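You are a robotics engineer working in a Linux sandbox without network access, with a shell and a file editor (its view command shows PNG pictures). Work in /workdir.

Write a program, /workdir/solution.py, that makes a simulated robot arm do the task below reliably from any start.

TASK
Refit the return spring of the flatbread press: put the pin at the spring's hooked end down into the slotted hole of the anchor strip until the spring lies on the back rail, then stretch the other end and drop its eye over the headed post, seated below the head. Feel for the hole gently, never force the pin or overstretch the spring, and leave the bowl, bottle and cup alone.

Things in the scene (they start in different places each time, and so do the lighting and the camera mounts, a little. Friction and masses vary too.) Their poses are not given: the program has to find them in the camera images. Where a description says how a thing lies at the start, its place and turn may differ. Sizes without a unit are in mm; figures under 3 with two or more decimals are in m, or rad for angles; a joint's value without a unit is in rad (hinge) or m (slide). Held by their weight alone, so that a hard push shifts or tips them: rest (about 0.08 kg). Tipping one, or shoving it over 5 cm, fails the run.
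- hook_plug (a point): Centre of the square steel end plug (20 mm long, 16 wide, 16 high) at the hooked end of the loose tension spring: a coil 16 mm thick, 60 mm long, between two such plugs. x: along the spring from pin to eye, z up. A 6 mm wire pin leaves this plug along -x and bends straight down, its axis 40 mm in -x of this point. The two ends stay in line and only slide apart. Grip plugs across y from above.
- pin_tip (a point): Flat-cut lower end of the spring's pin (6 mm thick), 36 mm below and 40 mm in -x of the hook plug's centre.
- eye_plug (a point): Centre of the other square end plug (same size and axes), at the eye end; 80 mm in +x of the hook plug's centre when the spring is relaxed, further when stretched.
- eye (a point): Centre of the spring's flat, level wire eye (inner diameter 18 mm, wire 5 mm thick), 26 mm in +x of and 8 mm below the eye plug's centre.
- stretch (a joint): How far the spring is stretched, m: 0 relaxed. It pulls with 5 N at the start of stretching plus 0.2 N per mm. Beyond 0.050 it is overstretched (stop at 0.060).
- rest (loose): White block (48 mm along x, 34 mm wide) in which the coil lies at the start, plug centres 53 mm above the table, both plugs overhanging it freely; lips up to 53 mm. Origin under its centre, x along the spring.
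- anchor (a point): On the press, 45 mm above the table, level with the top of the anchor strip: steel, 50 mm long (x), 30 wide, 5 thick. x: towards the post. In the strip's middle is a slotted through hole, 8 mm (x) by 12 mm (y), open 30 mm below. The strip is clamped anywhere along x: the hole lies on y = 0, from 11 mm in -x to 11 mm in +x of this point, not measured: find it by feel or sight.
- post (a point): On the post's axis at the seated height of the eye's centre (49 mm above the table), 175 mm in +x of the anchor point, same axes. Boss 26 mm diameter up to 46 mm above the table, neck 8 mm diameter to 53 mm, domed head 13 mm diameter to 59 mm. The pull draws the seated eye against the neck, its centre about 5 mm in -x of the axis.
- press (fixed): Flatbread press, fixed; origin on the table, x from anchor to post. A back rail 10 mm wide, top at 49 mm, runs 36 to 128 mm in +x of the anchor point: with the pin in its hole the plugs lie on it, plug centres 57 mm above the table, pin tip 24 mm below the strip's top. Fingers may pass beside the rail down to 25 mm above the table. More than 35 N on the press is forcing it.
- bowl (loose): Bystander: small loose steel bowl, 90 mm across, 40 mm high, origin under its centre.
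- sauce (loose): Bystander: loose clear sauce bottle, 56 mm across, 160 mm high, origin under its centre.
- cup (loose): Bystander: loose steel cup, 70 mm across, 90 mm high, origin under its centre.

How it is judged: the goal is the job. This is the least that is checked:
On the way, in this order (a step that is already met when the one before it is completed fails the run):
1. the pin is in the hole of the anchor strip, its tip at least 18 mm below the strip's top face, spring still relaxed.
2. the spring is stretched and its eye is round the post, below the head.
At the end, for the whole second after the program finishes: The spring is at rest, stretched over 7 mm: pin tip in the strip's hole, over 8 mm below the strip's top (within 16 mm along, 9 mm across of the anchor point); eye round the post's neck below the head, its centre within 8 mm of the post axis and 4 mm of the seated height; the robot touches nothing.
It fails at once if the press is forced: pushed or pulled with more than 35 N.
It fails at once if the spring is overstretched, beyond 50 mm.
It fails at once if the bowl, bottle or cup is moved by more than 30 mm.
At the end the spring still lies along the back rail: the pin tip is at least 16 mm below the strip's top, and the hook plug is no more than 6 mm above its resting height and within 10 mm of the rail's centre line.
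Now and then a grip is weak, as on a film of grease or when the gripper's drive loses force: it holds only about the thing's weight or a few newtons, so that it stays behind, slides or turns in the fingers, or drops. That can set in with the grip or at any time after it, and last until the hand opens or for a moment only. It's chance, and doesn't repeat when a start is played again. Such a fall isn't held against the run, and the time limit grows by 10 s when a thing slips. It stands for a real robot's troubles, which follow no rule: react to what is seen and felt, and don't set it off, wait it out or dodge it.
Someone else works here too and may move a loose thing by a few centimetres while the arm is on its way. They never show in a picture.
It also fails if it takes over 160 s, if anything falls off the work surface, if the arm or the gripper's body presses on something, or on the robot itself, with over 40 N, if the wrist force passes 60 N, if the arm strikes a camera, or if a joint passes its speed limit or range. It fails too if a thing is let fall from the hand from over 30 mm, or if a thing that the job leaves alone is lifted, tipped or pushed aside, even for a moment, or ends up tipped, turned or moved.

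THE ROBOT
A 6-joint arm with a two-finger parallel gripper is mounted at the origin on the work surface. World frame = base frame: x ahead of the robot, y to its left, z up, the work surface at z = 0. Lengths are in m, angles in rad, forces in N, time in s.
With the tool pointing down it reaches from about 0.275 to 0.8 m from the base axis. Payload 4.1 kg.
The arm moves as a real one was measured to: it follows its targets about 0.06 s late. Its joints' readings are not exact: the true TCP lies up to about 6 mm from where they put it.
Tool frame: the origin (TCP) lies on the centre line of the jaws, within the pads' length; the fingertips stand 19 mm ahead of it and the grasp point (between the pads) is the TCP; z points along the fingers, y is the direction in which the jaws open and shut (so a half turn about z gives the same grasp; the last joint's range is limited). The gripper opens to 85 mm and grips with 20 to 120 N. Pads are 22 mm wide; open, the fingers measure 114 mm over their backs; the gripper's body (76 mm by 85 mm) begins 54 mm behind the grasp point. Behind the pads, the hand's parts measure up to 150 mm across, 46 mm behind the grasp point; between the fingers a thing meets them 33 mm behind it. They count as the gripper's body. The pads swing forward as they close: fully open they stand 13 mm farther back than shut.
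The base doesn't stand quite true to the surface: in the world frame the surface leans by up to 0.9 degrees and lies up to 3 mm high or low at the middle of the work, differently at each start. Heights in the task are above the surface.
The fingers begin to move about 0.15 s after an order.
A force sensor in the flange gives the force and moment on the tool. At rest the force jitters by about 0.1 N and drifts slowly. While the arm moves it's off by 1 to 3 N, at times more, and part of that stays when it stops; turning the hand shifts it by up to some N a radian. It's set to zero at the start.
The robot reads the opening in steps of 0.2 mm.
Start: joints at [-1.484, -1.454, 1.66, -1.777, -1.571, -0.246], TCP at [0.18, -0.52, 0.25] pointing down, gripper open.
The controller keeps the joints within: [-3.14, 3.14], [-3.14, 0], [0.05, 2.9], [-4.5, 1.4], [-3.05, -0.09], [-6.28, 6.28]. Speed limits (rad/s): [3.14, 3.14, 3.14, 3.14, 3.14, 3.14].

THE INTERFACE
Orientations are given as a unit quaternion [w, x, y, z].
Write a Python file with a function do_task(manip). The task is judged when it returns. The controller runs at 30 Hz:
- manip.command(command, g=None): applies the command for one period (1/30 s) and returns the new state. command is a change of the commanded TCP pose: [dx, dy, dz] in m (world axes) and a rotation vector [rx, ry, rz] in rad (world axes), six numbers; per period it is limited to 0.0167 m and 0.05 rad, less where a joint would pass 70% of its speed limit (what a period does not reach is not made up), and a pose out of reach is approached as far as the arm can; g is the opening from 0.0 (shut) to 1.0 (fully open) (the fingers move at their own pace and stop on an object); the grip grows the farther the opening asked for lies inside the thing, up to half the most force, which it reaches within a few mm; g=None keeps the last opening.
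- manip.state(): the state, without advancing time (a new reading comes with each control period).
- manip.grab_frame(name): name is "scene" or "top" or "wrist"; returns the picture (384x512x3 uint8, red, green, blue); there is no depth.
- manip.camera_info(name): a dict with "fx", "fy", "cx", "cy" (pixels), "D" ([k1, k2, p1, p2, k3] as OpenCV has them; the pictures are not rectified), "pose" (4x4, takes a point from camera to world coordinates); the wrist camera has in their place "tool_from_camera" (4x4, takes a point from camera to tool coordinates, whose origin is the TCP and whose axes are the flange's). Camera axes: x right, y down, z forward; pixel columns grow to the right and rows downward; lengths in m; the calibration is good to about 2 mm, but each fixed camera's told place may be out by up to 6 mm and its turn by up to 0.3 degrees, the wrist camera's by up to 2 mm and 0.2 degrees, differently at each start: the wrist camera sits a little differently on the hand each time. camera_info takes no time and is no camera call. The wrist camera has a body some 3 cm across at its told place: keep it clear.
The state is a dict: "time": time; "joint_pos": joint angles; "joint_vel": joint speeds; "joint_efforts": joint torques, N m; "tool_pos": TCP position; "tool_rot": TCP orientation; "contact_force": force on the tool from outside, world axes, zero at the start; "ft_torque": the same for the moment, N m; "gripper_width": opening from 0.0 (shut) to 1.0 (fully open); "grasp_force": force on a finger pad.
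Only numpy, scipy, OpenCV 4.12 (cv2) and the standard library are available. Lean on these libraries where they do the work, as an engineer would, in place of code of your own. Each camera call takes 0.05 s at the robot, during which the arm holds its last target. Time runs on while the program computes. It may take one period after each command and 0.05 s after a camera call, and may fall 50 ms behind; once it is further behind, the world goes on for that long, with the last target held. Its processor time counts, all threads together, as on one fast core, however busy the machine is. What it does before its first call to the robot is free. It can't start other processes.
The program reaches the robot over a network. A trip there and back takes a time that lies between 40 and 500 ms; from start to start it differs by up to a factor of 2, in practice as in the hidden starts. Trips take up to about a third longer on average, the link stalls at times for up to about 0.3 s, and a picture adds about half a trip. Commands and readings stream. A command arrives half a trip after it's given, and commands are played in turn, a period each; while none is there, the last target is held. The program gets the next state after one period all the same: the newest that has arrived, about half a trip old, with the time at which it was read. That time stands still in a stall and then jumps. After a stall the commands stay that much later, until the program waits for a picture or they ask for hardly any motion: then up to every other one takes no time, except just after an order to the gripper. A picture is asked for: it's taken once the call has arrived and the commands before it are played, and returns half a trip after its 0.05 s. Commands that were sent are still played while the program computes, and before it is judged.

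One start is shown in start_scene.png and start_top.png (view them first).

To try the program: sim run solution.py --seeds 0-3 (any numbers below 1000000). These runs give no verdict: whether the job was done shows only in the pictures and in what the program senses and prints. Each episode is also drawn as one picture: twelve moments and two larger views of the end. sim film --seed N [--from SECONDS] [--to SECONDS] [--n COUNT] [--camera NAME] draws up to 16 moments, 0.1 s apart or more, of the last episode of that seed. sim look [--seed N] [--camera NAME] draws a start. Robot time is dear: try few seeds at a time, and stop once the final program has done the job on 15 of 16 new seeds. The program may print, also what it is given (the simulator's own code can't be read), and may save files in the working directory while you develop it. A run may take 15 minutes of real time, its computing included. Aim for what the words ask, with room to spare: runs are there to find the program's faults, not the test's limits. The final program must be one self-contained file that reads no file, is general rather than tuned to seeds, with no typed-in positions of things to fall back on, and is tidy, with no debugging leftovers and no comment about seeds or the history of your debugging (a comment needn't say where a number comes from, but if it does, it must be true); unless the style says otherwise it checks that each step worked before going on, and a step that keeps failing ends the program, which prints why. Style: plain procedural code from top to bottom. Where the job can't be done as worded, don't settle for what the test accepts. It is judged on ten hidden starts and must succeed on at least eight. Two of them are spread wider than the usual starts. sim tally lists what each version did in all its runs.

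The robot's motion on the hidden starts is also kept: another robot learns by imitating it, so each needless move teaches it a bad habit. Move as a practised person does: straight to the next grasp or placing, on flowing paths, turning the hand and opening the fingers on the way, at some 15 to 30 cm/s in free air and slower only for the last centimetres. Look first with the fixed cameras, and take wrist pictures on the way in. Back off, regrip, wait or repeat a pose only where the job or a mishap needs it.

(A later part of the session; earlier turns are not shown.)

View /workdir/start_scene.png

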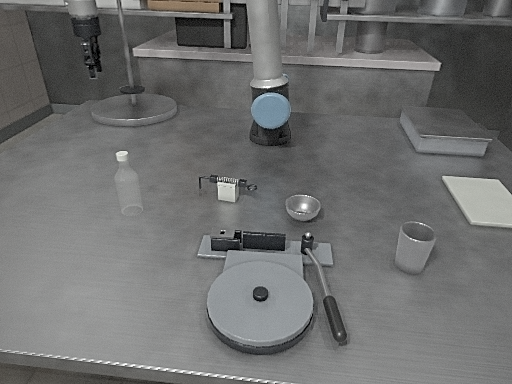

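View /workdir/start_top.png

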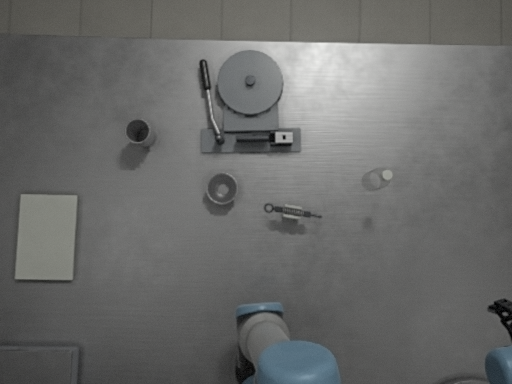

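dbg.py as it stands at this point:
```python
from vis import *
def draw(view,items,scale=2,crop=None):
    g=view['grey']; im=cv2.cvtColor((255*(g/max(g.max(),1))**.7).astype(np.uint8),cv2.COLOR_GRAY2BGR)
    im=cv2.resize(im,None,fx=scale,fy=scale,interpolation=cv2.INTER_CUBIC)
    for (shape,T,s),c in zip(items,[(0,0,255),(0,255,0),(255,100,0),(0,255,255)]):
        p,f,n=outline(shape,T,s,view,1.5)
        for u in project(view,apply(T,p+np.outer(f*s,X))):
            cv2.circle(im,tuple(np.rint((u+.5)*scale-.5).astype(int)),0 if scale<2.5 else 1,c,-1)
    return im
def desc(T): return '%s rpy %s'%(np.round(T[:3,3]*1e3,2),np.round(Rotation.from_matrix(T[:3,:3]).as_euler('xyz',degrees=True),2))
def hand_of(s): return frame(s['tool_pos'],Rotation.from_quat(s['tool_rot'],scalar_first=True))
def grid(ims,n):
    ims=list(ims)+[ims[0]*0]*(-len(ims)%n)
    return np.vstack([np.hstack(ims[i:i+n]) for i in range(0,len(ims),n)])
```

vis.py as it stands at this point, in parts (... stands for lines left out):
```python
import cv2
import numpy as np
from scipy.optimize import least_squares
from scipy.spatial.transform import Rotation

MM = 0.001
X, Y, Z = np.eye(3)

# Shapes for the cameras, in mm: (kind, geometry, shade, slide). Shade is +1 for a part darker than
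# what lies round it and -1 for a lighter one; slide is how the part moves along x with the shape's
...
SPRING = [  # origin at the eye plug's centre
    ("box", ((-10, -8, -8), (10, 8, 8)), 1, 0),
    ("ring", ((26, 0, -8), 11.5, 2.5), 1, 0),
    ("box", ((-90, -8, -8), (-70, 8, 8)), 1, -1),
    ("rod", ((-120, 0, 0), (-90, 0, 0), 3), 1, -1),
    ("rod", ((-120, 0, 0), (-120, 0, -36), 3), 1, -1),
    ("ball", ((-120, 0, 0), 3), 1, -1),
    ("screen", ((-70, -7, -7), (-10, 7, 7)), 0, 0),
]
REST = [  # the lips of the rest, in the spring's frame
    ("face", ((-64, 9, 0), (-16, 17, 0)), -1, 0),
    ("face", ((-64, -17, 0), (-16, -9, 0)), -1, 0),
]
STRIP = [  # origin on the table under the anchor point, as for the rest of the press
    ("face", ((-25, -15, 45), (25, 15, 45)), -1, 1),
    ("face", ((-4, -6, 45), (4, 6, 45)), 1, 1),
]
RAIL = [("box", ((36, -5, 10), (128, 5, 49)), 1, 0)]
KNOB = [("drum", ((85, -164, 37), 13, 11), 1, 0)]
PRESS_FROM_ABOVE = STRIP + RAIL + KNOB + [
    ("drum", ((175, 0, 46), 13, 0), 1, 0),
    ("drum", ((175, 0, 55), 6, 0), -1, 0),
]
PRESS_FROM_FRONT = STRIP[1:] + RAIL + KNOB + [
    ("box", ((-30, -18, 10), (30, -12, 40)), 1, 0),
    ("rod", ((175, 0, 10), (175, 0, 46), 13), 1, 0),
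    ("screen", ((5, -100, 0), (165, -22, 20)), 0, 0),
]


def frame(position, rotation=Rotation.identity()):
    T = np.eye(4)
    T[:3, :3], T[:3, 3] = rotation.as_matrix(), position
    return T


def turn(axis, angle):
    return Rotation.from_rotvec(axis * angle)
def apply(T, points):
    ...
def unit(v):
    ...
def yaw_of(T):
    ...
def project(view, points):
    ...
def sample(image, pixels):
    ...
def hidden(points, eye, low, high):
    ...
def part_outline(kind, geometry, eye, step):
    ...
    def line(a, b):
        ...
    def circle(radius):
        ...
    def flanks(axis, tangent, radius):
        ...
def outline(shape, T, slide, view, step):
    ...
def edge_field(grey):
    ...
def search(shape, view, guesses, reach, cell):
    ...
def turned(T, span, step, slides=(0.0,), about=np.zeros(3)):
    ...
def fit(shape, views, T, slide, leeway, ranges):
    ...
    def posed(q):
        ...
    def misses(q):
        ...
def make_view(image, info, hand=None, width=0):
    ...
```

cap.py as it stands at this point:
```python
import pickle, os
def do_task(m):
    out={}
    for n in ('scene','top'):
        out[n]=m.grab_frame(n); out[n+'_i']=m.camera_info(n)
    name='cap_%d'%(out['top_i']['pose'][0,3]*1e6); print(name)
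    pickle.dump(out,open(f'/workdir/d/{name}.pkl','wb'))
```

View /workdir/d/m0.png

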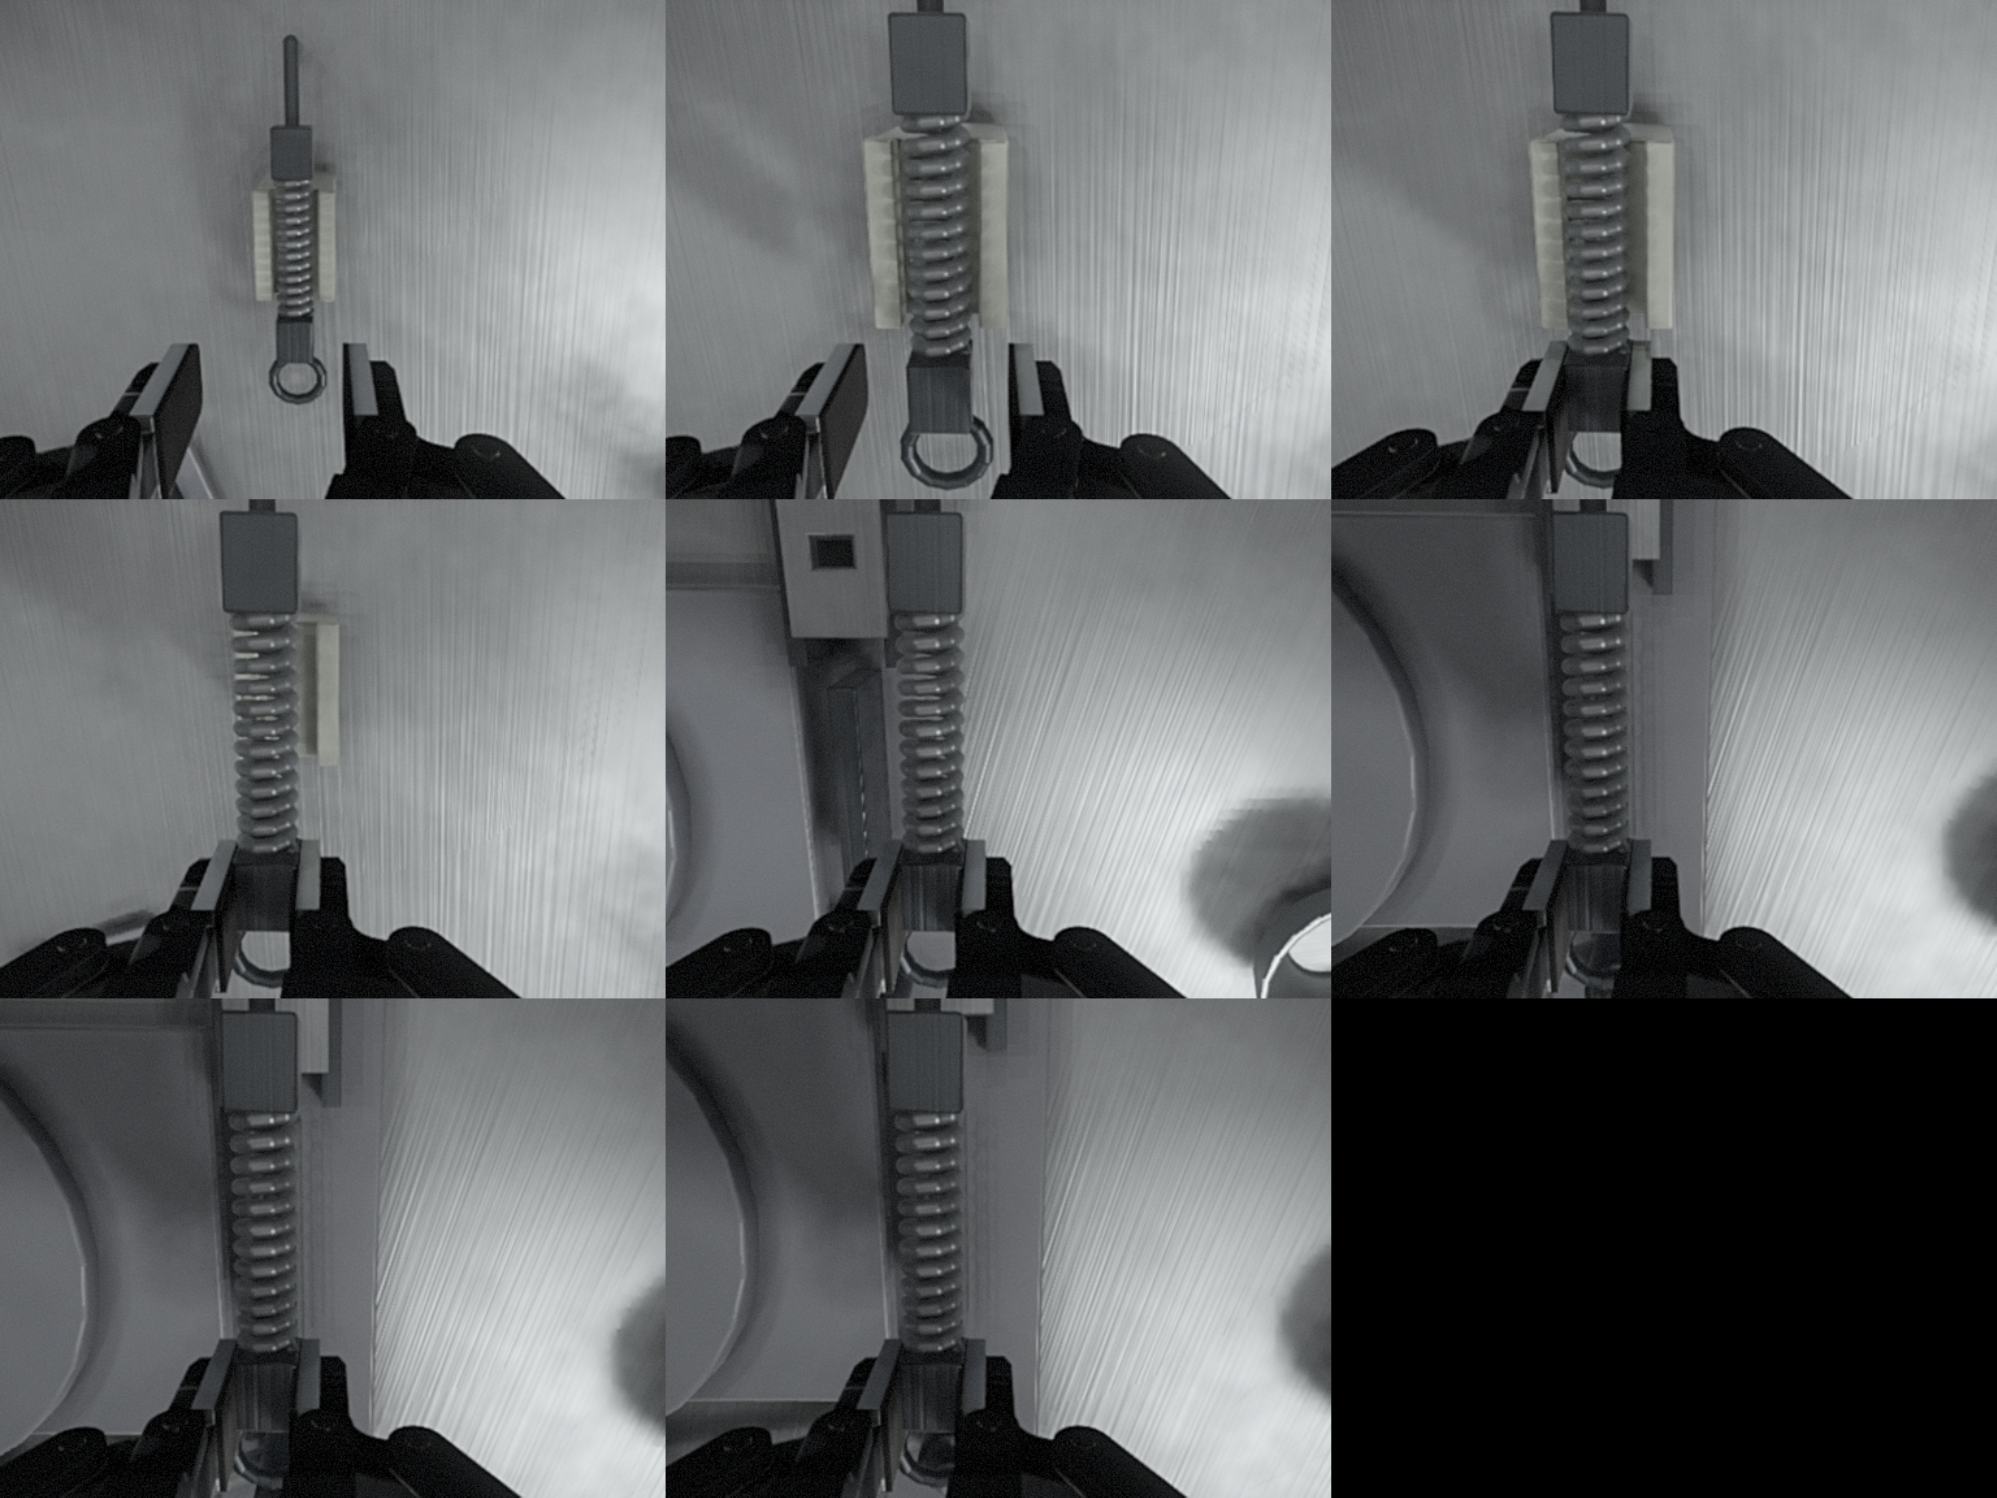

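```bash
cd /workdir; python - <<'E'
s=open('vis.py').read()
s=s.replace('''

def frame(position''','''SUPPORTS = [("box", ((-30, -18, 10), (30, -12, 40)), 1, 0), ("box", ((-30, 12, 10), (30, 18, 40)), 1, 0)]
PADS = [("face", ((-11, 17, 8), (11, 17, 18)), 1, 0)]


def frame(position''',1)
open('vis.py','w').write(s)
E
cat > act.py <<'E'


# ---------------------------------------------------------------- moving and feeling

PERIOD = 1 / 30
OPEN = 0.45                                   # finger opening for taking or leaving a plug
PIN_TIP = np.array([-0.120, 0, -0.036])       # in the spring's frame
EYE = np.array([0.026, 0, -0.008])
GRIP = frame([-0.001, 0, 0.008], turn(Y, np.pi))   # the hand on the eye plug, its camera over the hook plug
HAND_ERROR = frame(np.zeros(3), Rotation.from_rotvec(np.radians([0.4, 0.1, 0.7])))


def read_pose(state):
    return frame(state["tool_pos"], Rotation.from_quat(state["tool_rot"], scalar_first=True)) @ HAND_ERROR


def send(arm, pose, opening=None):
    spin = Rotation.from_matrix(pose[:3, :3] @ arm["pose"][:3, :3].T).as_rotvec()
    state = arm["manip"].command(np.r_[pose[:3, 3] - arm["pose"][:3, 3], spin], opening)
    arm["pose"] = pose
    if state["time"] > arm["states"][-1]["time"]:
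        arm["states"].append(state)


def felt(arm, key="contact_force"):
    return np.mean([state[key] for state in arm["states"][-3:]], axis=0)


def follow(arm, path, speed, ramp=0.5, opening=None, alarm=None):
    """Run along path(0..1) at the given speed, easing in and out. If alarm() comes true, brake and return False."""
    u = np.linspace(0, 1, 41)
    poses = np.array([path(v) for v in u])
    turns = Rotation.from_matrix(poses[1:, :3, :3] @ poses[:-1, :3, :3].transpose(0, 2, 1)).magnitude()
    length = np.r_[0, np.cumsum(np.hypot(np.linalg.norm(np.diff(poses[:, :3, 3], axis=0), axis=1), 0.2 * turns) + 1e-9)]
    progress = PchipInterpolator(length / length[-1], u)
    pace = np.convolve(np.ones(int(length[-1] / speed / PERIOD) + 1), np.hanning(int(ramp / PERIOD) + 2)[1:-1])
    pace /= pace.sum()
    done = 0.0
    for step in pace:
        if alarm and alarm():
            for share in (0.75, 0.5, 0.25):
                done = min(done + share * step, 1)
                send(arm, path(progress(done)))
            return False
        done = min(done + step, 1)
        send(arm, path(progress(done)), opening)
    return True


def glide(arm, goal, speed, via=(), **options):
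    """Move to the goal pose on a Bezier curve with the via points as its control points."""
    curve = BPoly(np.array([arm["pose"][:3, 3], *via, goal[:3, 3]])[:, None], [0, 1])
    spin = Slerp([0, 1], Rotation.from_matrix([arm["pose"][:3, :3], goal[:3, :3]]))
    return follow(arm, lambda u: frame(curve(u), spin(ease(u))), speed, **options)


def ease(u, start=0.0, end=1.0):
    u = np.clip((u - start) / (end - start), 0, 1)
    return u * u * (3 - 2 * u)


def settle(arm):
    """Hold until the readings have caught up with the last command."""
    for _ in range(45):
        recent = np.array([state["tool_pos"] for state in arm["states"][-3:]])
        if np.linalg.norm(recent[-1] - arm["pose"][:3, 3]) < 0.0015 and np.ptp(recent, axis=0).max() < 0.00012:
            return
        send(arm, arm["pose"])


def width(arm):
    return arm["states"][-1]["gripper_width"] * 0.085


def look(arm, name):
    manip = arm["manip"]
    if name != "wrist":
        return make_view(manip.grab_frame(name), manip.camera_info(name))
    for _ in range(2):
        send(arm, arm["pose"])
    image = manip.grab_frame(name)
    arm["states"] += [manip.state()]
    return make_view(image, manip.camera_info(name), read_pose(manip.state()), manip.state()["gripper_width"])


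def leeway(x, y, z, roll, pitch, yaw, slide):
    """Tolerances for fit, from mm and degrees."""
    return np.r_[np.array([x, y, z]) * MM, np.radians([roll, pitch, yaw]), slide * MM]


def survey(arm):
    top, scene = look(arm, "top"), look(arm, "scene")
    middle = frame([0.55, 0, 0], turn(Z, np.pi / 2))
    score, strip, _ = search(STRIP, top, turned(middle, 60, 6), (0.25, 0.4), 0.003)[0]
    strip = fit(STRIP, [top], strip, 0, leeway(5, 5, 0, 0, 0, 3, 0), [2, 1])[0]
    front = search(PRESS_FROM_FRONT[1:], scene, turned(strip, 10, 2), 0.03, 0.002)[0][1]
    front = fit(PRESS_FROM_FRONT[1:], [scene], front, 0, leeway(5, 5, 3, 0.2, 0.2, 3, 0), [3, 2, 1])[0]
    strip = frame(strip[:3, 3], turn(Z, yaw_of(front)))
    _, press, offset = search(PRESS_FROM_ABOVE, top, [(strip @ frame(-h * X), h) for h in np.arange(-12, 12.1, 2) * MM], 0.002, 0.002)[0]
    press, offset, _ = fit(PRESS_FROM_ABOVE, [top], press, offset, leeway(10, 5, 0, 0, 0, 0.2, 10), [1.5, 1, 1])
    second = fit(PRESS_FROM_FRONT, [scene], front, offset, leeway(5, 5, 3, 0.2, 0.2, 3, 10), [1.5, 1, 1])[1]
    note("press", press, offset * 1e3, second * 1e3, np.degrees(yaw_of(front)))
    score, spring, _ = search(SPRING + REST, top, turned(frame(0.053 * Z) @ middle, 100, 5), (0.25, 0.4), 0.003)[0]
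    spring = fit(SPRING + REST, [top], spring, 0, leeway(5, 5, 0, 0, 0, 3, 0), [2, 1])[0]
    note("spring", spring, score)
    return press, (offset + second) / 2, spring


def do_task(manip):
    cv2.setNumThreads(1)
    arm = {"manip": manip, "states": [manip.state()], "pose": read_pose(manip.state())}
    press, offset, spring = survey(arm)
    scene_yaw = yaw_of(press)

    goal = spring @ frame([-0.025, 0, 0.09]) @ GRIP
    glide(arm, goal, 0.29, via=[goal[:3, 3] + 0.1 * Z], ramp=0.7, opening=OPEN)
    view = look(arm, "wrist")
    score, spring, _ = search(SPRING + REST, view, turned(spring, 20, 4, about=-0.04 * X), 0.06, 0.002)[0]
    spring, _, share = fit(SPRING, [view], spring, 0, leeway(4, 4, 5, 0.3, 0.3, 2, 0), [6, 3, 1.5])
    note("A", spring, score, share)
    spring = frame(spring[:3, 3], turn(Z, yaw_of(spring)))
    goal = spring @ GRIP
    glide(arm, goal, 0.17, via=[goal[:3, 3] + 0.05 * Z], ramp=0.6)
    for _ in range(45):
        send(arm, arm["pose"], 0.0)
        if arm["states"][-1]["grasp_force"] > 15:
            break
    note("grip", width(arm) * 1e3)
    held = np.linalg.inv(GRIP)

    hole = press @ frame([offset, 0, 0.045], Rotation.identity())
    goal = frame((spring[2, 3] - 0.053) * Z) @ hole @ frame([0.085, 0.040, 0.052]) @ np.linalg.inv(held)
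    glide(arm, goal, 0.25, via=[arm["pose"][:3, 3] + 0.07 * Z, arm["pose"][:3, 3] + 0.075 * Z, goal[:3, 3] + 0.02 * Z], ramp=0.6)
    view = look(arm, "wrist")
    hand = arm["pose"]
    now, _, share = fit(SPRING, [view], hand @ held, 0, leeway(3, 3, 1, 0.2, 0.3, 0.3, 0), [8, 4, 2, 1.5])
    held = np.linalg.inv(hand) @ now
    note("C held", np.linalg.inv(np.linalg.inv(GRIP)) @ held, share)
    view["screens"].append((np.linalg.inv(now), (-125, -9, -9), (10, 9, 9)))
    score, found, _ = search(STRIP, view, turned(frame((spring[2, 3] - 0.053) * Z) @ press, 2, 2, [offset]), 0.02, 0.001)[0]
    press, _, share = fit(STRIP, [view], found, offset, leeway(3, 3, 4, 0.2, 0.2, 2, 0), [5, 2.5, 1.5])
    note("C press", press, score, share, np.degrees(yaw_of(press) - scene_yaw))

    def pose(pitch, depth, along=0.0, stretch=0.0):
        """The hand's pose with the pin's tip this deep in the hole and the eye end raised by pitch."""
        return (press @ frame([offset + along, 0, 0.043], turn(Y, -pitch))
                @ frame([0.120 + stretch, 0, 0.038 - depth]) @ np.linalg.inv(held))

    PITCH = 0.02
    for _ in range(2):
        send(arm, arm["pose"])
    rest = felt(arm)
    goal = pose(PITCH, 0.003)
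    above = goal[:3, 3] + 0.016 * Z
    glide(arm, goal, 0.07, via=[above, above, goal[:3, 3] + 0.012 * Z], ramp=0.7)
    settle(arm)
    note("touch", press[:3, :3].T @ (felt(arm) - rest))
    along = 0.0
    for along in (0.0, 0.0015, -0.0015, 0.003, -0.003):
        if along:
            glide(arm, pose(PITCH, 0.003, along), 0.008, ramp=0.3)
            settle(arm)
            note("slide", along, press[:3, :3].T @ (felt(arm) - rest))
        if (felt(arm) - rest)[2] < 1.2:
            break
    else:
        return
    glide(arm, pose(PITCH, 0.0255, along), 0.04)
    settle(arm)
    note("rail", press[:3, :3].T @ (felt(arm) - rest))

    def stretch_for(pitch, x):
        eye = apply(np.linalg.inv(press) @ pose(pitch, 0.024, along + 0.001) @ held, EYE)
        return (x - eye[0]) / np.cos(pitch)

    def over(u):
        pitch = PITCH + (0.105 - PITCH) * ease(u, 0, 0.45) - (0.105 - 0.05) * ease(u, 0.72, 1)
        return pose(pitch, 0.0255 - 0.0015 * ease(u, 0, 0.3), along + 0.001 * ease(u, 0, 0.3), stretch_for(pitch, 0.175) * ease(u, 0.25, 0.8))
    follow(arm, over, 0.06)
    settle(arm)
    note("post", press[:3, :3].T @ (felt(arm) - rest), stretch_for(0.05, 0.175))
    look(arm, "wrist")

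    def down(u):
        pitch = 0.05 - 0.047 * ease(u, 0, 0.75)
        return pose(pitch, 0.024, along + 0.001, stretch_for(pitch, 0.175 - 0.006 * ease(u, 0.6, 1)))
    follow(arm, down, 0.025)
    settle(arm)
    note("seat", press[:3, :3].T @ (felt(arm) - rest))
    for _ in range(10):
        send(arm, arm["pose"], OPEN)
    goal = press @ frame([0.115, 0, 0.145]) @ GRIP
    glide(arm, goal, 0.18, via=[arm["pose"][:3, 3] + 0.05 * Z])
    view = look(arm, "wrist")
    final, s, share = fit(SPRING, [view], press @ frame([0.144, 0, 0.057]), 0.144 - offset - 0.121, leeway(3, 3, 3, 1, 1, 1, 3), [8, 4, 2, 1.5])
    note("D", np.linalg.inv(press) @ final, s * 1e3, share)
E
cat > build.py <<'E'
v=open('vis.py').read().replace("from scipy.optimize","from scipy.interpolate import BPoly, PchipInterpolator\nfrom scipy.optimize").replace("import Rotation","import Rotation, Slerp")
open('solution.py','w').write(v+open('act.py').read())
E
cat > dev.py <<'E'
import pickle, os, traceback, numpy as np
from scipy.spatial.transform import Rotation
G={'__name__':'sol'}
exec(compile(open('/workdir/solution.py').read(),'solution.py','exec'),G)
class Proxy:
    def __init__(s,m): s.m=m; s.log=[]; s.pics=[]; s.notes=[]; s.p=np.array(m.state()['tool_pos'])
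    def command(s,c,g=None):
        st=s.m.command(c,g); s.p=s.p+c[:3]; s.log.append((st,s.p,g)); return st
    def state(s): return s.m.state()
    def camera_info(s,n): return s.m.camera_info(n)
    def grab_frame(s,n):
        im=s.m.grab_frame(n); s.pics.append((im,s.m.state(),s.m.camera_info(n),n,len(s.log))); return im
def fmt(a):
    if isinstance(a,np.ndarray) and a.shape==(4,4): return '<%s|%s>'%(fmt(a[:3,3]*1e3),fmt(Rotation.from_matrix(a[:3,:3]).as_euler('xyz',degrees=True)))
    if isinstance(a,np.ndarray) and a.ndim: return '('+' '.join('%.2f'%x for x in a)+')'
    if isinstance(a,(float,np.floating,np.ndarray)): return '%.3g'%a
    return str(a)
def do_task(m,hook=None):
    p=Proxy(m)
    def note(*a): p.notes.append((len(p.log),a)); print('%.1f'%m.state()['time'],*map(fmt,a))
    G['note']=note
    if hook: hook(G,p)
    try: G['do_task'](p)
    except Exception: print(traceback.format_exc())
    name='run_%d'%(m.camera_info('top')['pose'][0,3]*1e6); print(name)
    pickle.dump((p.pics,p.log,p.notes),open(f'/workdir/d/{name}.pkl','wb'))
E
python build.py; sim run dev.py --seeds 1,3
```

```text
seed 1: ran (21.65 s, 0.59 s of it while the program computed)
  peaks (forces smoothed over 0.04 s; joint_speed as a share of its limit): {'wrist_N': 17.73, 'joint_speed': 0.31}
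  printed:
    1.3 press <(539.99 -25.36 0.00)|(0.00 0.00 105.86)> -2.83 -2.13 106
    1.5 spring <(449.67 -164.92 53.00)|(0.00 0.00 87.16)> 0.524
    4.6 A <(455.93 -167.15 52.92)|(-0.04 -0.00 87.73)> 0.741 0.803
    6.5 grip 14.6
    8.9 C held <(-0.56 -1.59 0.30)|(-0.02 0.00 -0.26)> 0.701
    8.9 C press <(545.33 -27.02 1.90)|(-0.02 0.00 105.81)> 0.907 0.882 -0.046
    11.1 touch (0.13 -0.23 -0.29)
    12.6 rail (0.19 -0.18 0.16)
    14.6 post (-10.70 -0.80 -2.45) 0.031
    18.1 seat (17.16 -0.01 -2.45)
    20.2 D <(145.75 -1.87 56.40)|(-0.03 -0.15 -1.38)> 25.1 0.475
    run_402811
seed 3: ran (22.05 s, 0.94 s of it while the program computed)
  peaks (forces smoothed over 0.04 s; joint_speed as a share of its limit): {'wrist_N': 31.7, 'joint_speed': 0.3}
  printed:
    1.4 press <(564.15 -59.19 0.00)|(0.00 0.00 93.27)> -7.5 -8.02 93.4
    1.8 spring <(424.28 61.48 53.00)|(0.00 0.00 93.79)> 0.616
    5.4 A <(425.27 69.39 49.20)|(-0.22 -0.22 93.88)> 0.651 0.827
    7.4 grip 14.6
    9.3 C held <(-0.52 -0.78 0.33)|(-0.05 -0.03 -0.18)> 0.701
    9.3 C press <(564.45 -51.63 3.59)|(-0.04 -0.01 93.24)> 0.939 0.953 -0.03
    11.5 touch (0.09 0.11 -0.32)
    13.0 rail (0.01 0.05 -0.04)
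    15.2 post (-11.87 -0.14 -1.78) 0.0363
    18.5 seat (31.19 -5.47 3.86)
    20.6 D <(143.11 0.21 58.38)|(0.41 -0.60 0.30)> 31.4 0.407
    run_396439
seed 1 drawn, picture: /workdir/pics/film_19_1.png
seed 3 drawn, picture: /workdir/pics/film_19_3.png
2 run
```

View /workdir/pics/film_19_1.png

```bash
cd /workdir; cat > show.py <<'E'
import sys,pickle,cv2,numpy as np
from dbg import grid
np.set_printoptions(suppress=True,linewidth=200)
def load(n): return pickle.load(open(f'd/run_{n}.pkl','rb'))
def bright(im): return (255*(im[...,::-1]/255.)**.7).astype(np.uint8)
if sys.argv[1]=='p':
    ims=[bright(p[0]) for n in sys.argv[2:] for p in load(n)[0][2:]]
    cv2.imwrite('d/m0.png',grid(ims,4))
else:
    pics,log,notes=load(sys.argv[2]); a,b=map(float,sys.argv[3:5]); k=int(sys.argv[5]) if len(sys.argv)>5 else 2
    for i,(s,c,g) in enumerate(log):
        if a<=s['time']<=b and i%k==0: print(i,'%.2f'%s['time'],(s['tool_pos']*1e3).round(1),((s['tool_pos']-c)*1e3).round(1),s['contact_force'].round(1),s['ft_torque'].round(2),round(s['gripper_width']*85,1),round(s['grasp_force']),g)
E
python show.py p 402811 396439; python show.py l 396439 11.5 19.5 3
```

View /workdir/d/m0.png

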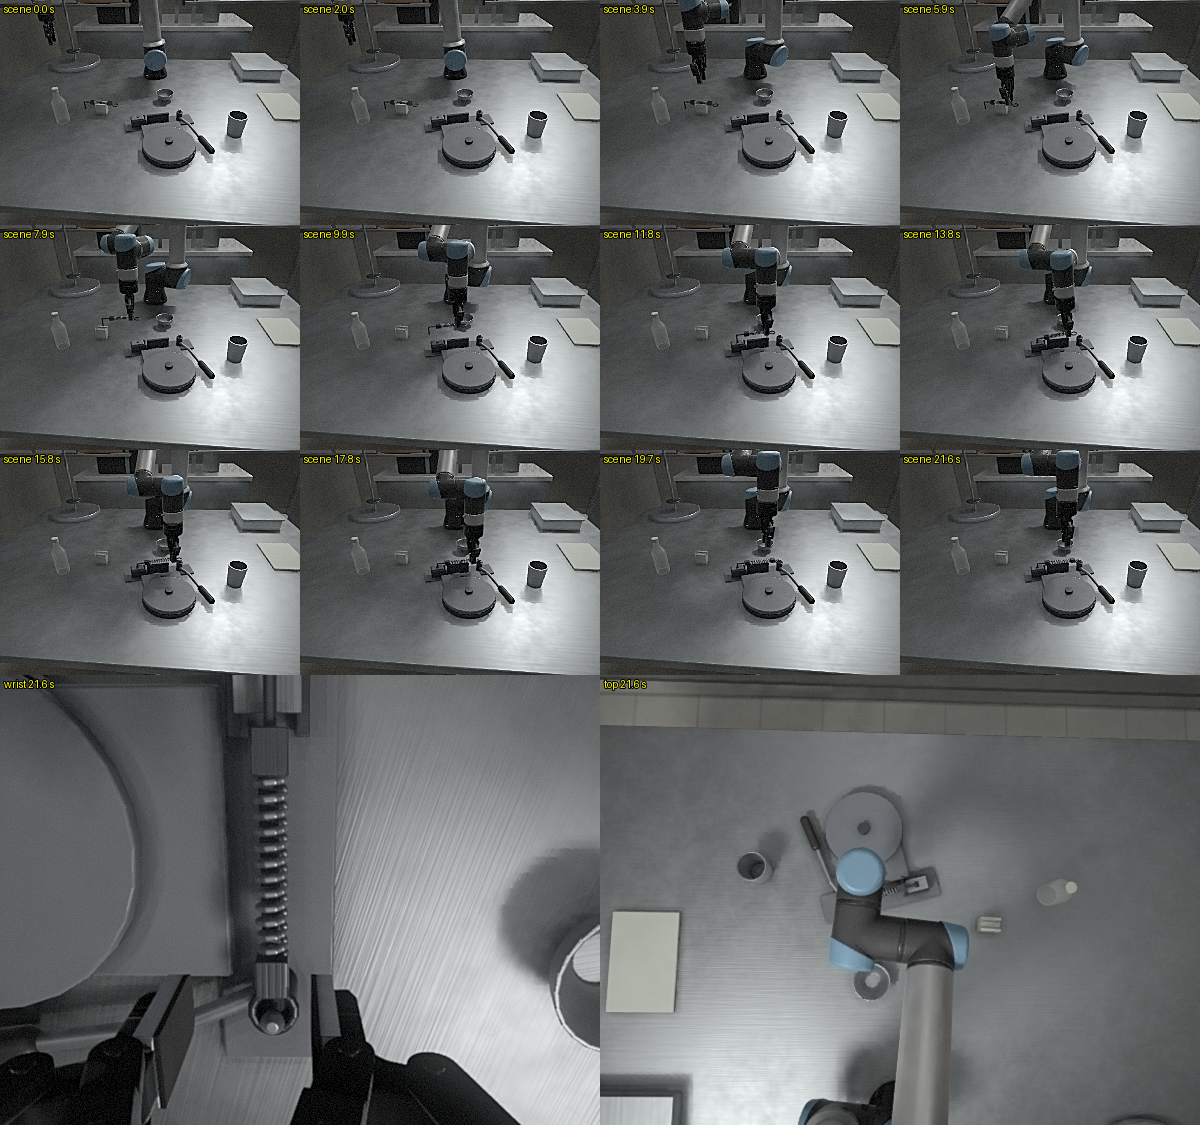

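```text
252 11.58 [557.2  59.   91.5] [-0.1  0.  -0.1] [-0.2 -0.3 -2.1] [ 0.03 -0.02  0.02] 14.6 61 None
255 11.64 [557.2  59.   91.5] [-0.1  0.   0.4] [-0.1 -0.3 -2.2] [ 0.04 -0.03 -0.01] 14.6 61 None
258 11.76 [557.2  59.   91.5] [-0.1 -0.   2.2] [-0.1 -0.3 -2.2] [ 0.03 -0.01 -0.  ] 14.6 61 None
261 11.85 [557.2  59.   91.5] [-0.1 -0.1  5.3] [-0.1 -0.4 -2.1] [ 0.04 -0.01  0.  ] 14.6 61 None
264 11.95 [557.2  59.   91.5] [-0.1 -0.2  9.1] [ 0.1 -0.4 -2.2] [ 0.02 -0.02  0.  ] 14.6 61 None
267 12.05 [557.3  59.1  91.3] [-0.1 -0.2 12.8] [-0.1 -0.5 -2.1] [ 0.02 -0.01 -0.  ] 14.6 61 None
270 12.14 [557.3  59.1  90.2] [-0.1 -0.3 15.6] [ 0.3 -0.3 -1.7] [ 0.03  0.   -0.01] 14.6 61 None
273 12.27 [557.3  59.1  86.9] [-0.1 -0.3 15.5] [-0.  -0.4 -1.3] [ 0.01 -0.01  0.02] 14.6 61 None
276 12.38 [557.2  59.2  83.5] [-0.1 -0.2 13.7] [-0.2 -0.3 -1.4] [ 0.02 -0.02  0.  ] 14.6 61 None
279 12.45 [557.2  59.3  80.5] [-0.1 -0.2 11.3] [ 0.3 -0.5 -2. ] [ 0.02 -0.01  0.01] 14.6 61 None
282 12.54 [557.2  59.3  76.9] [-0.1 -0.1  7.7] [ 0.3 -0.2 -1.8] [ 0.03 -0.03 -0.02] 14.6 61 None
285 12.64 [557.2  59.4  73.2] [-0.2 -0.1  4. ] [ 0.6 -0.9 -2. ] [ 0.01 -0.04  0.  ] 14.6 61 None
288 12.78 [557.2  59.5  69.9] [-0.2  0.   0.8] [ 0.2 -0.5 -2. ] [ 0.02 -0.    0.01] 14.6 61 None
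291 12.87 [557.2  59.5  69.1] [-0.2  0.  -0. ] [-0.1 -0.4 -1.8] [ 0.04 -0.02 -0.  ] 14.6 61 None
294 12.96 [557.2  59.5  69. ] [-0.1  0.  -0.2] [ 0.  -0.3 -1.7] [ 0.01 -0.03 -0.  ] 14.6 61 None
297 13.06 [557.2  59.5  69. ] [-0.1  0.  -0.3] [-0.1 -0.3 -2. ] [ 0.02 -0.03  0.  ] 14.6 61 None
300 13.14 [557.2  59.5  69. ] [-0.1  0.  -1. ] [-0.1 -0.2 -1.9] [ 0.02 -0.01 -0.  ] 14.6 61 None
303 13.25 [557.2  59.5  69. ] [-0.1  0.1 -3. ] [ 0.1 -0.3 -1.8] [ 0.05 -0.01 -0.01] 14.6 61 None
306 13.36 [557.2  59.5  69. ] [-0.2  0.3 -6. ] [-0.  -0.3 -1.7] [ 0.04 -0.02  0.01] 14.6 61 None
309 13.47 [557.2  59.5  69.1] [-0.1 -0.1 -9.1] [ 0.1 -0.3 -1.8] [ 0.02 -0.    0.01] 14.6 61 None
312 13.57 [557.2  59.5  69.6] [  0.1  -4.  -11. ] [-0.1 -0.  -2.6] [ 0.02 -0.03  0.01] 14.6 61 None
315 13.63 [557.2  59.6  70.5] [  0.4  -9.6 -11.4] [ 0.3 -0.1 -2.3] [ 0.03 -0.03 -0.  ] 14.6 61 None
318 13.74 [557.2  59.5  73.1] [  0.7 -15.5  -9.4] [-0.2 -0.8 -2. ] [-0.03 -0.02 -0.  ] 14.6 61 None
321 13.86 [557.2  59.2  76.8] [  1.1 -21.6  -6.3] [ 0.2 -3.7 -3.2] [-0.8  -0.08 -0.  ] 14.6 61 None
324 13.97 [557.1  61.9  79.9] [  1.3 -24.7  -3.8] [ 0.  -6.2 -3.9] [-1.68 -0.11 -0.01] 14.6 60 None
327 14.07 [556.8  67.   81.5] [  1.4 -25.4  -2.8] [-0.5 -7.2 -3.4] [-1.97 -0.13  0.02] 14.6 60 None
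330 14.17 [556.5  72.3  82.1] [  1.2 -23.    0.1] [ 0.5 -8.1 -3.9] [-2.22 -0.19  0.02] 14.6 60 None
333 14.28 [556.1  78.5  82.7] [  0.9 -17.1   3.8] [ 0.7 -8.6 -4.5] [-2.44 -0.23  0.06] 14.6 60 None
336 14.38 [555.9  83.8  83.3] [  0.6 -11.9   6.3] [  1.2 -10.6  -4.1] [-2.83 -0.27  0.05] 14.6 60 None
339 14.41 [555.7  85.7  83.5] [  0.5 -10.1   7.3] [  1.3 -11.2  -4.4] [-2.92 -0.26  0.06] 14.6 60 None
342 14.56 [555.4  93.3  83.4] [ 0.1 -2.5  7.3] [  0.6 -12.   -4.5] [-3.14 -0.16  0.  ] 14.6 60 None
345 14.65 [555.3  94.2  80.4] [ 0.  -1.6  4.4] [  1.  -12.6  -4.2] [-3.17 -0.28  0.06] 14.6 60 None
348 14.77 [555.2  94.5  77.4] [-0.  -1.3  1.3] [  0.6 -12.   -4. ] [-3.16 -0.26  0.06] 14.6 60 None
351 14.88 [555.2  94.7  76. ] [-0.  -1.2 -0. ] [  0.7 -12.   -3.5] [-3.13 -0.26  0.06] 14.6 60 None
354 14.93 [555.3  94.7  75.9] [-0.  -1.2 -0.2] [  0.9 -12.2  -3.5] [-3.11 -0.26  0.05] 14.6 60 None
357 14.93 [555.3  94.7  75.9] [-0.  -1.2 -0.2] [  0.9 -12.2  -3.5] [-3.11 -0.26  0.05] 14.6 60 None
360 15.17 [555.3  94.6  75.9] [ 0.  -1.2 -0.2] [  0.9 -12.   -3.6] [-3.12 -0.24  0.05] 14.6 60 None
363 15.91 [555.3  94.6  75.8] [ 0.  -1.2 -0.2] [  1.2 -12.1  -3.7] [-3.12 -0.25  0.06] 14.6 60 None
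366 15.99 [555.3  94.6  75.9] [ 0.  -1.2 -0.1] [  0.9 -12.1  -3.8] [-3.13 -0.23  0.07] 14.6 60 None
369 16.10 [555.3  94.6  75.8] [ 0.  -1.3  0.4] [  1.2 -12.1  -3.7] [-3.12 -0.24  0.06] 14.6 60 None
372 16.21 [555.3  94.6  75.8] [ 0.  -1.4  1.4] [  1.  -12.3  -3.7] [-3.11 -0.26  0.04] 14.6 60 None
375 16.24 [555.3  94.6  75.9] [ 0.  -1.5  2.8] [  1.2 -12.1  -3.9] [-3.12 -0.25  0.05] 14.6 60 None
378 16.40 [555.3  94.6  75.8] [ 0.  -1.7  4.3] [  0.8 -12.4  -3.6] [-3.12 -0.26  0.06] 14.6 60 None
381 16.51 [555.3  94.6  75.6] [ 0.  -1.8  5.6] [  0.8 -12.4  -3.7] [-3.13 -0.25  0.05] 14.6 60 None
384 16.58 [555.3  94.6  75.2] [-0.  -0.8  6.4] [  0.6 -12.   -3.7] [-3.1  -0.25  0.05] 14.6 60 None
387 16.72 [555.3  94.8  73.7] [-0.1  1.6  4.9] [  1.1 -12.5  -3.2] [-3.08 -0.24  0.06] 14.6 60 None
390 16.81 [555.3  94.9  72.3] [-0.2  3.4  3.6] [  0.6 -12.1  -3.7] [-3.05 -0.24  0.05] 14.6 60 None
393 16.92 [555.3  95.2  70.8] [-0.2  4.4  2. ] [ 0.7 -9.7 -0.7] [-2.57 -0.24 -0.  ] 14.6 61 None
396 17.01 [555.5  95.5  69.7] [-0.1  5.   0.9] [ 1.4 -5.5  2.2] [-1.34 -0.35 -0.05] 14.6 61 None
399 17.11 [555.6  95.   69. ] [0.  4.5 0.3] [2.8 9.5 2.1] [ 2.51 -0.58 -0.15] 14.6 61 None
402 17.21 [555.6  94.4  69. ] [0.1 3.8 0.2] [ 3.3 22.8  2. ] [ 5.94 -0.73 -0.22] 14.6 61 None
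405 17.31 [555.7  94.   69. ] [0.1 3.4 0.3] [ 3.8 29.9  1.8] [ 7.65 -0.89 -0.25] 14.6 61 None
408 17.41 [555.7  93.8  69. ] [0.1 3.2 0.3] [ 3.7 31.6  2. ] [ 8.13 -0.95 -0.28] 14.6 61 None
411 17.52 [555.7  93.8  69. ] [0.1 3.2 0.3] [ 3.8 31.1  1.9] [ 7.99 -0.97 -0.27] 14.6 61 None
414 17.61 [555.7  93.8  69. ] [0.1 3.2 0.2] [ 3.8 30.9  2. ] [ 7.97 -0.96 -0.26] 14.6 61 None
417 17.71 [555.7  93.8  69. ] [0.1 3.2 0.2] [ 3.7 31.   1.9] [ 7.98 -0.96 -0.28] 14.6 61 None
420 17.81 [555.7  93.8  69. ] [0.1 3.2 0.2] [ 3.7 31.1  1.8] [ 7.96 -0.96 -0.27] 14.6 61 None
423 17.90 [555.6  93.8  69. ] [0.1 3.2 0.2] [ 3.7 30.8  2. ] [ 7.97 -0.98 -0.28] 14.6 61 None
426 18.00 [555.7  93.8  69. ] [0.1 3.2 0.3] [ 3.8 31.   2. ] [ 7.98 -0.97 -0.26] 14.6 61 None
429 18.09 [555.7  93.8  69. ] [0.1 3.3 0.3] [ 3.8 31.1  2.1] [ 7.98 -0.95 -0.27] 14.6 61 None
432 18.19 [555.6  93.8  69. ] [0.1 3.3 0.2] [ 3.8 31.   1.9] [ 7.99 -0.95 -0.27] 14.6 61 None
435 18.31 [555.7  93.8  69. ] [0.1 3.3 0.2] [ 3.8 30.9  2. ] [ 7.98 -0.96 -0.25] 14.6 61 None
438 18.41 [555.7  93.8  69. ] [0.1 3.2 0.3] [ 3.7 30.9  2.1] [ 8.   -0.97 -0.27] 14.6 61 None
441 18.50 [555.7  93.8  69. ] [0.1 3.2 0.3] [ 3.7 31.1  2. ] [ 8.01 -0.97 -0.28] 14.6 61 None
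444 18.57 [555.7  93.8  69. ] [0.1 3.2 0.2] [ 3.8 31.1  2.2] [ 8.   -0.96 -0.26] 14.6 61 0.45
447 18.68 [555.7  93.8  69. ] [0.1 3.2 0.3] [ 3.9 31.1  2. ] [ 8.   -0.97 -0.25] 14.6 61 0.45
450 18.78 [555.7  93.8  69. ] [0.1 3.3 0.3] [ 3.9 31.   1.9] [ 8.   -0.98 -0.27] 14.6 61 0.45
453 18.91 [555.7  93.8  69. ] [0.1 3.2 0.2] [ 3.9 31.1  2.1] [ 8.03 -0.96 -0.27] 14.6 61 None
456 18.98 [555.7  93.8  69. ] [ 0.1  3.2 -1. ] [ 3.6 31.1  2. ] [ 8.02 -0.96 -0.27] 14.6 61 None
459 19.12 [555.6  91.2  68.9] [-0.   0.7 -6.8] [-0.1 -0.5 -0.3] [-0.08 -0.02 -0.01] 24.0 0 None
462 19.21 [555.5  90.6  68.8] [ -0.1   1.2 -18.8] [ 0.3 -0.2 -0.3] [-0.    0.    0.01] 37.3 0 None
465 19.28 [555.6  90.6  68.7] [ -0.3   3.9 -35. ] [ 0.  -0.3 -0.2] [-0.   -0.04  0.  ] 38.3 0 None
468 19.40 [555.5  90.5  69.2] [ -0.8   8.8 -51.4] [ 0.2 -0.7 -0.8] [-0.   -0.01  0.  ] 38.3 0 None
471 19.50 [555.4  90.5  72.7] [ -1.5  15.6 -63.6] [ 0.4 -0.9 -1.8] [-0.   -0.01  0.01] 38.3 0 None
```

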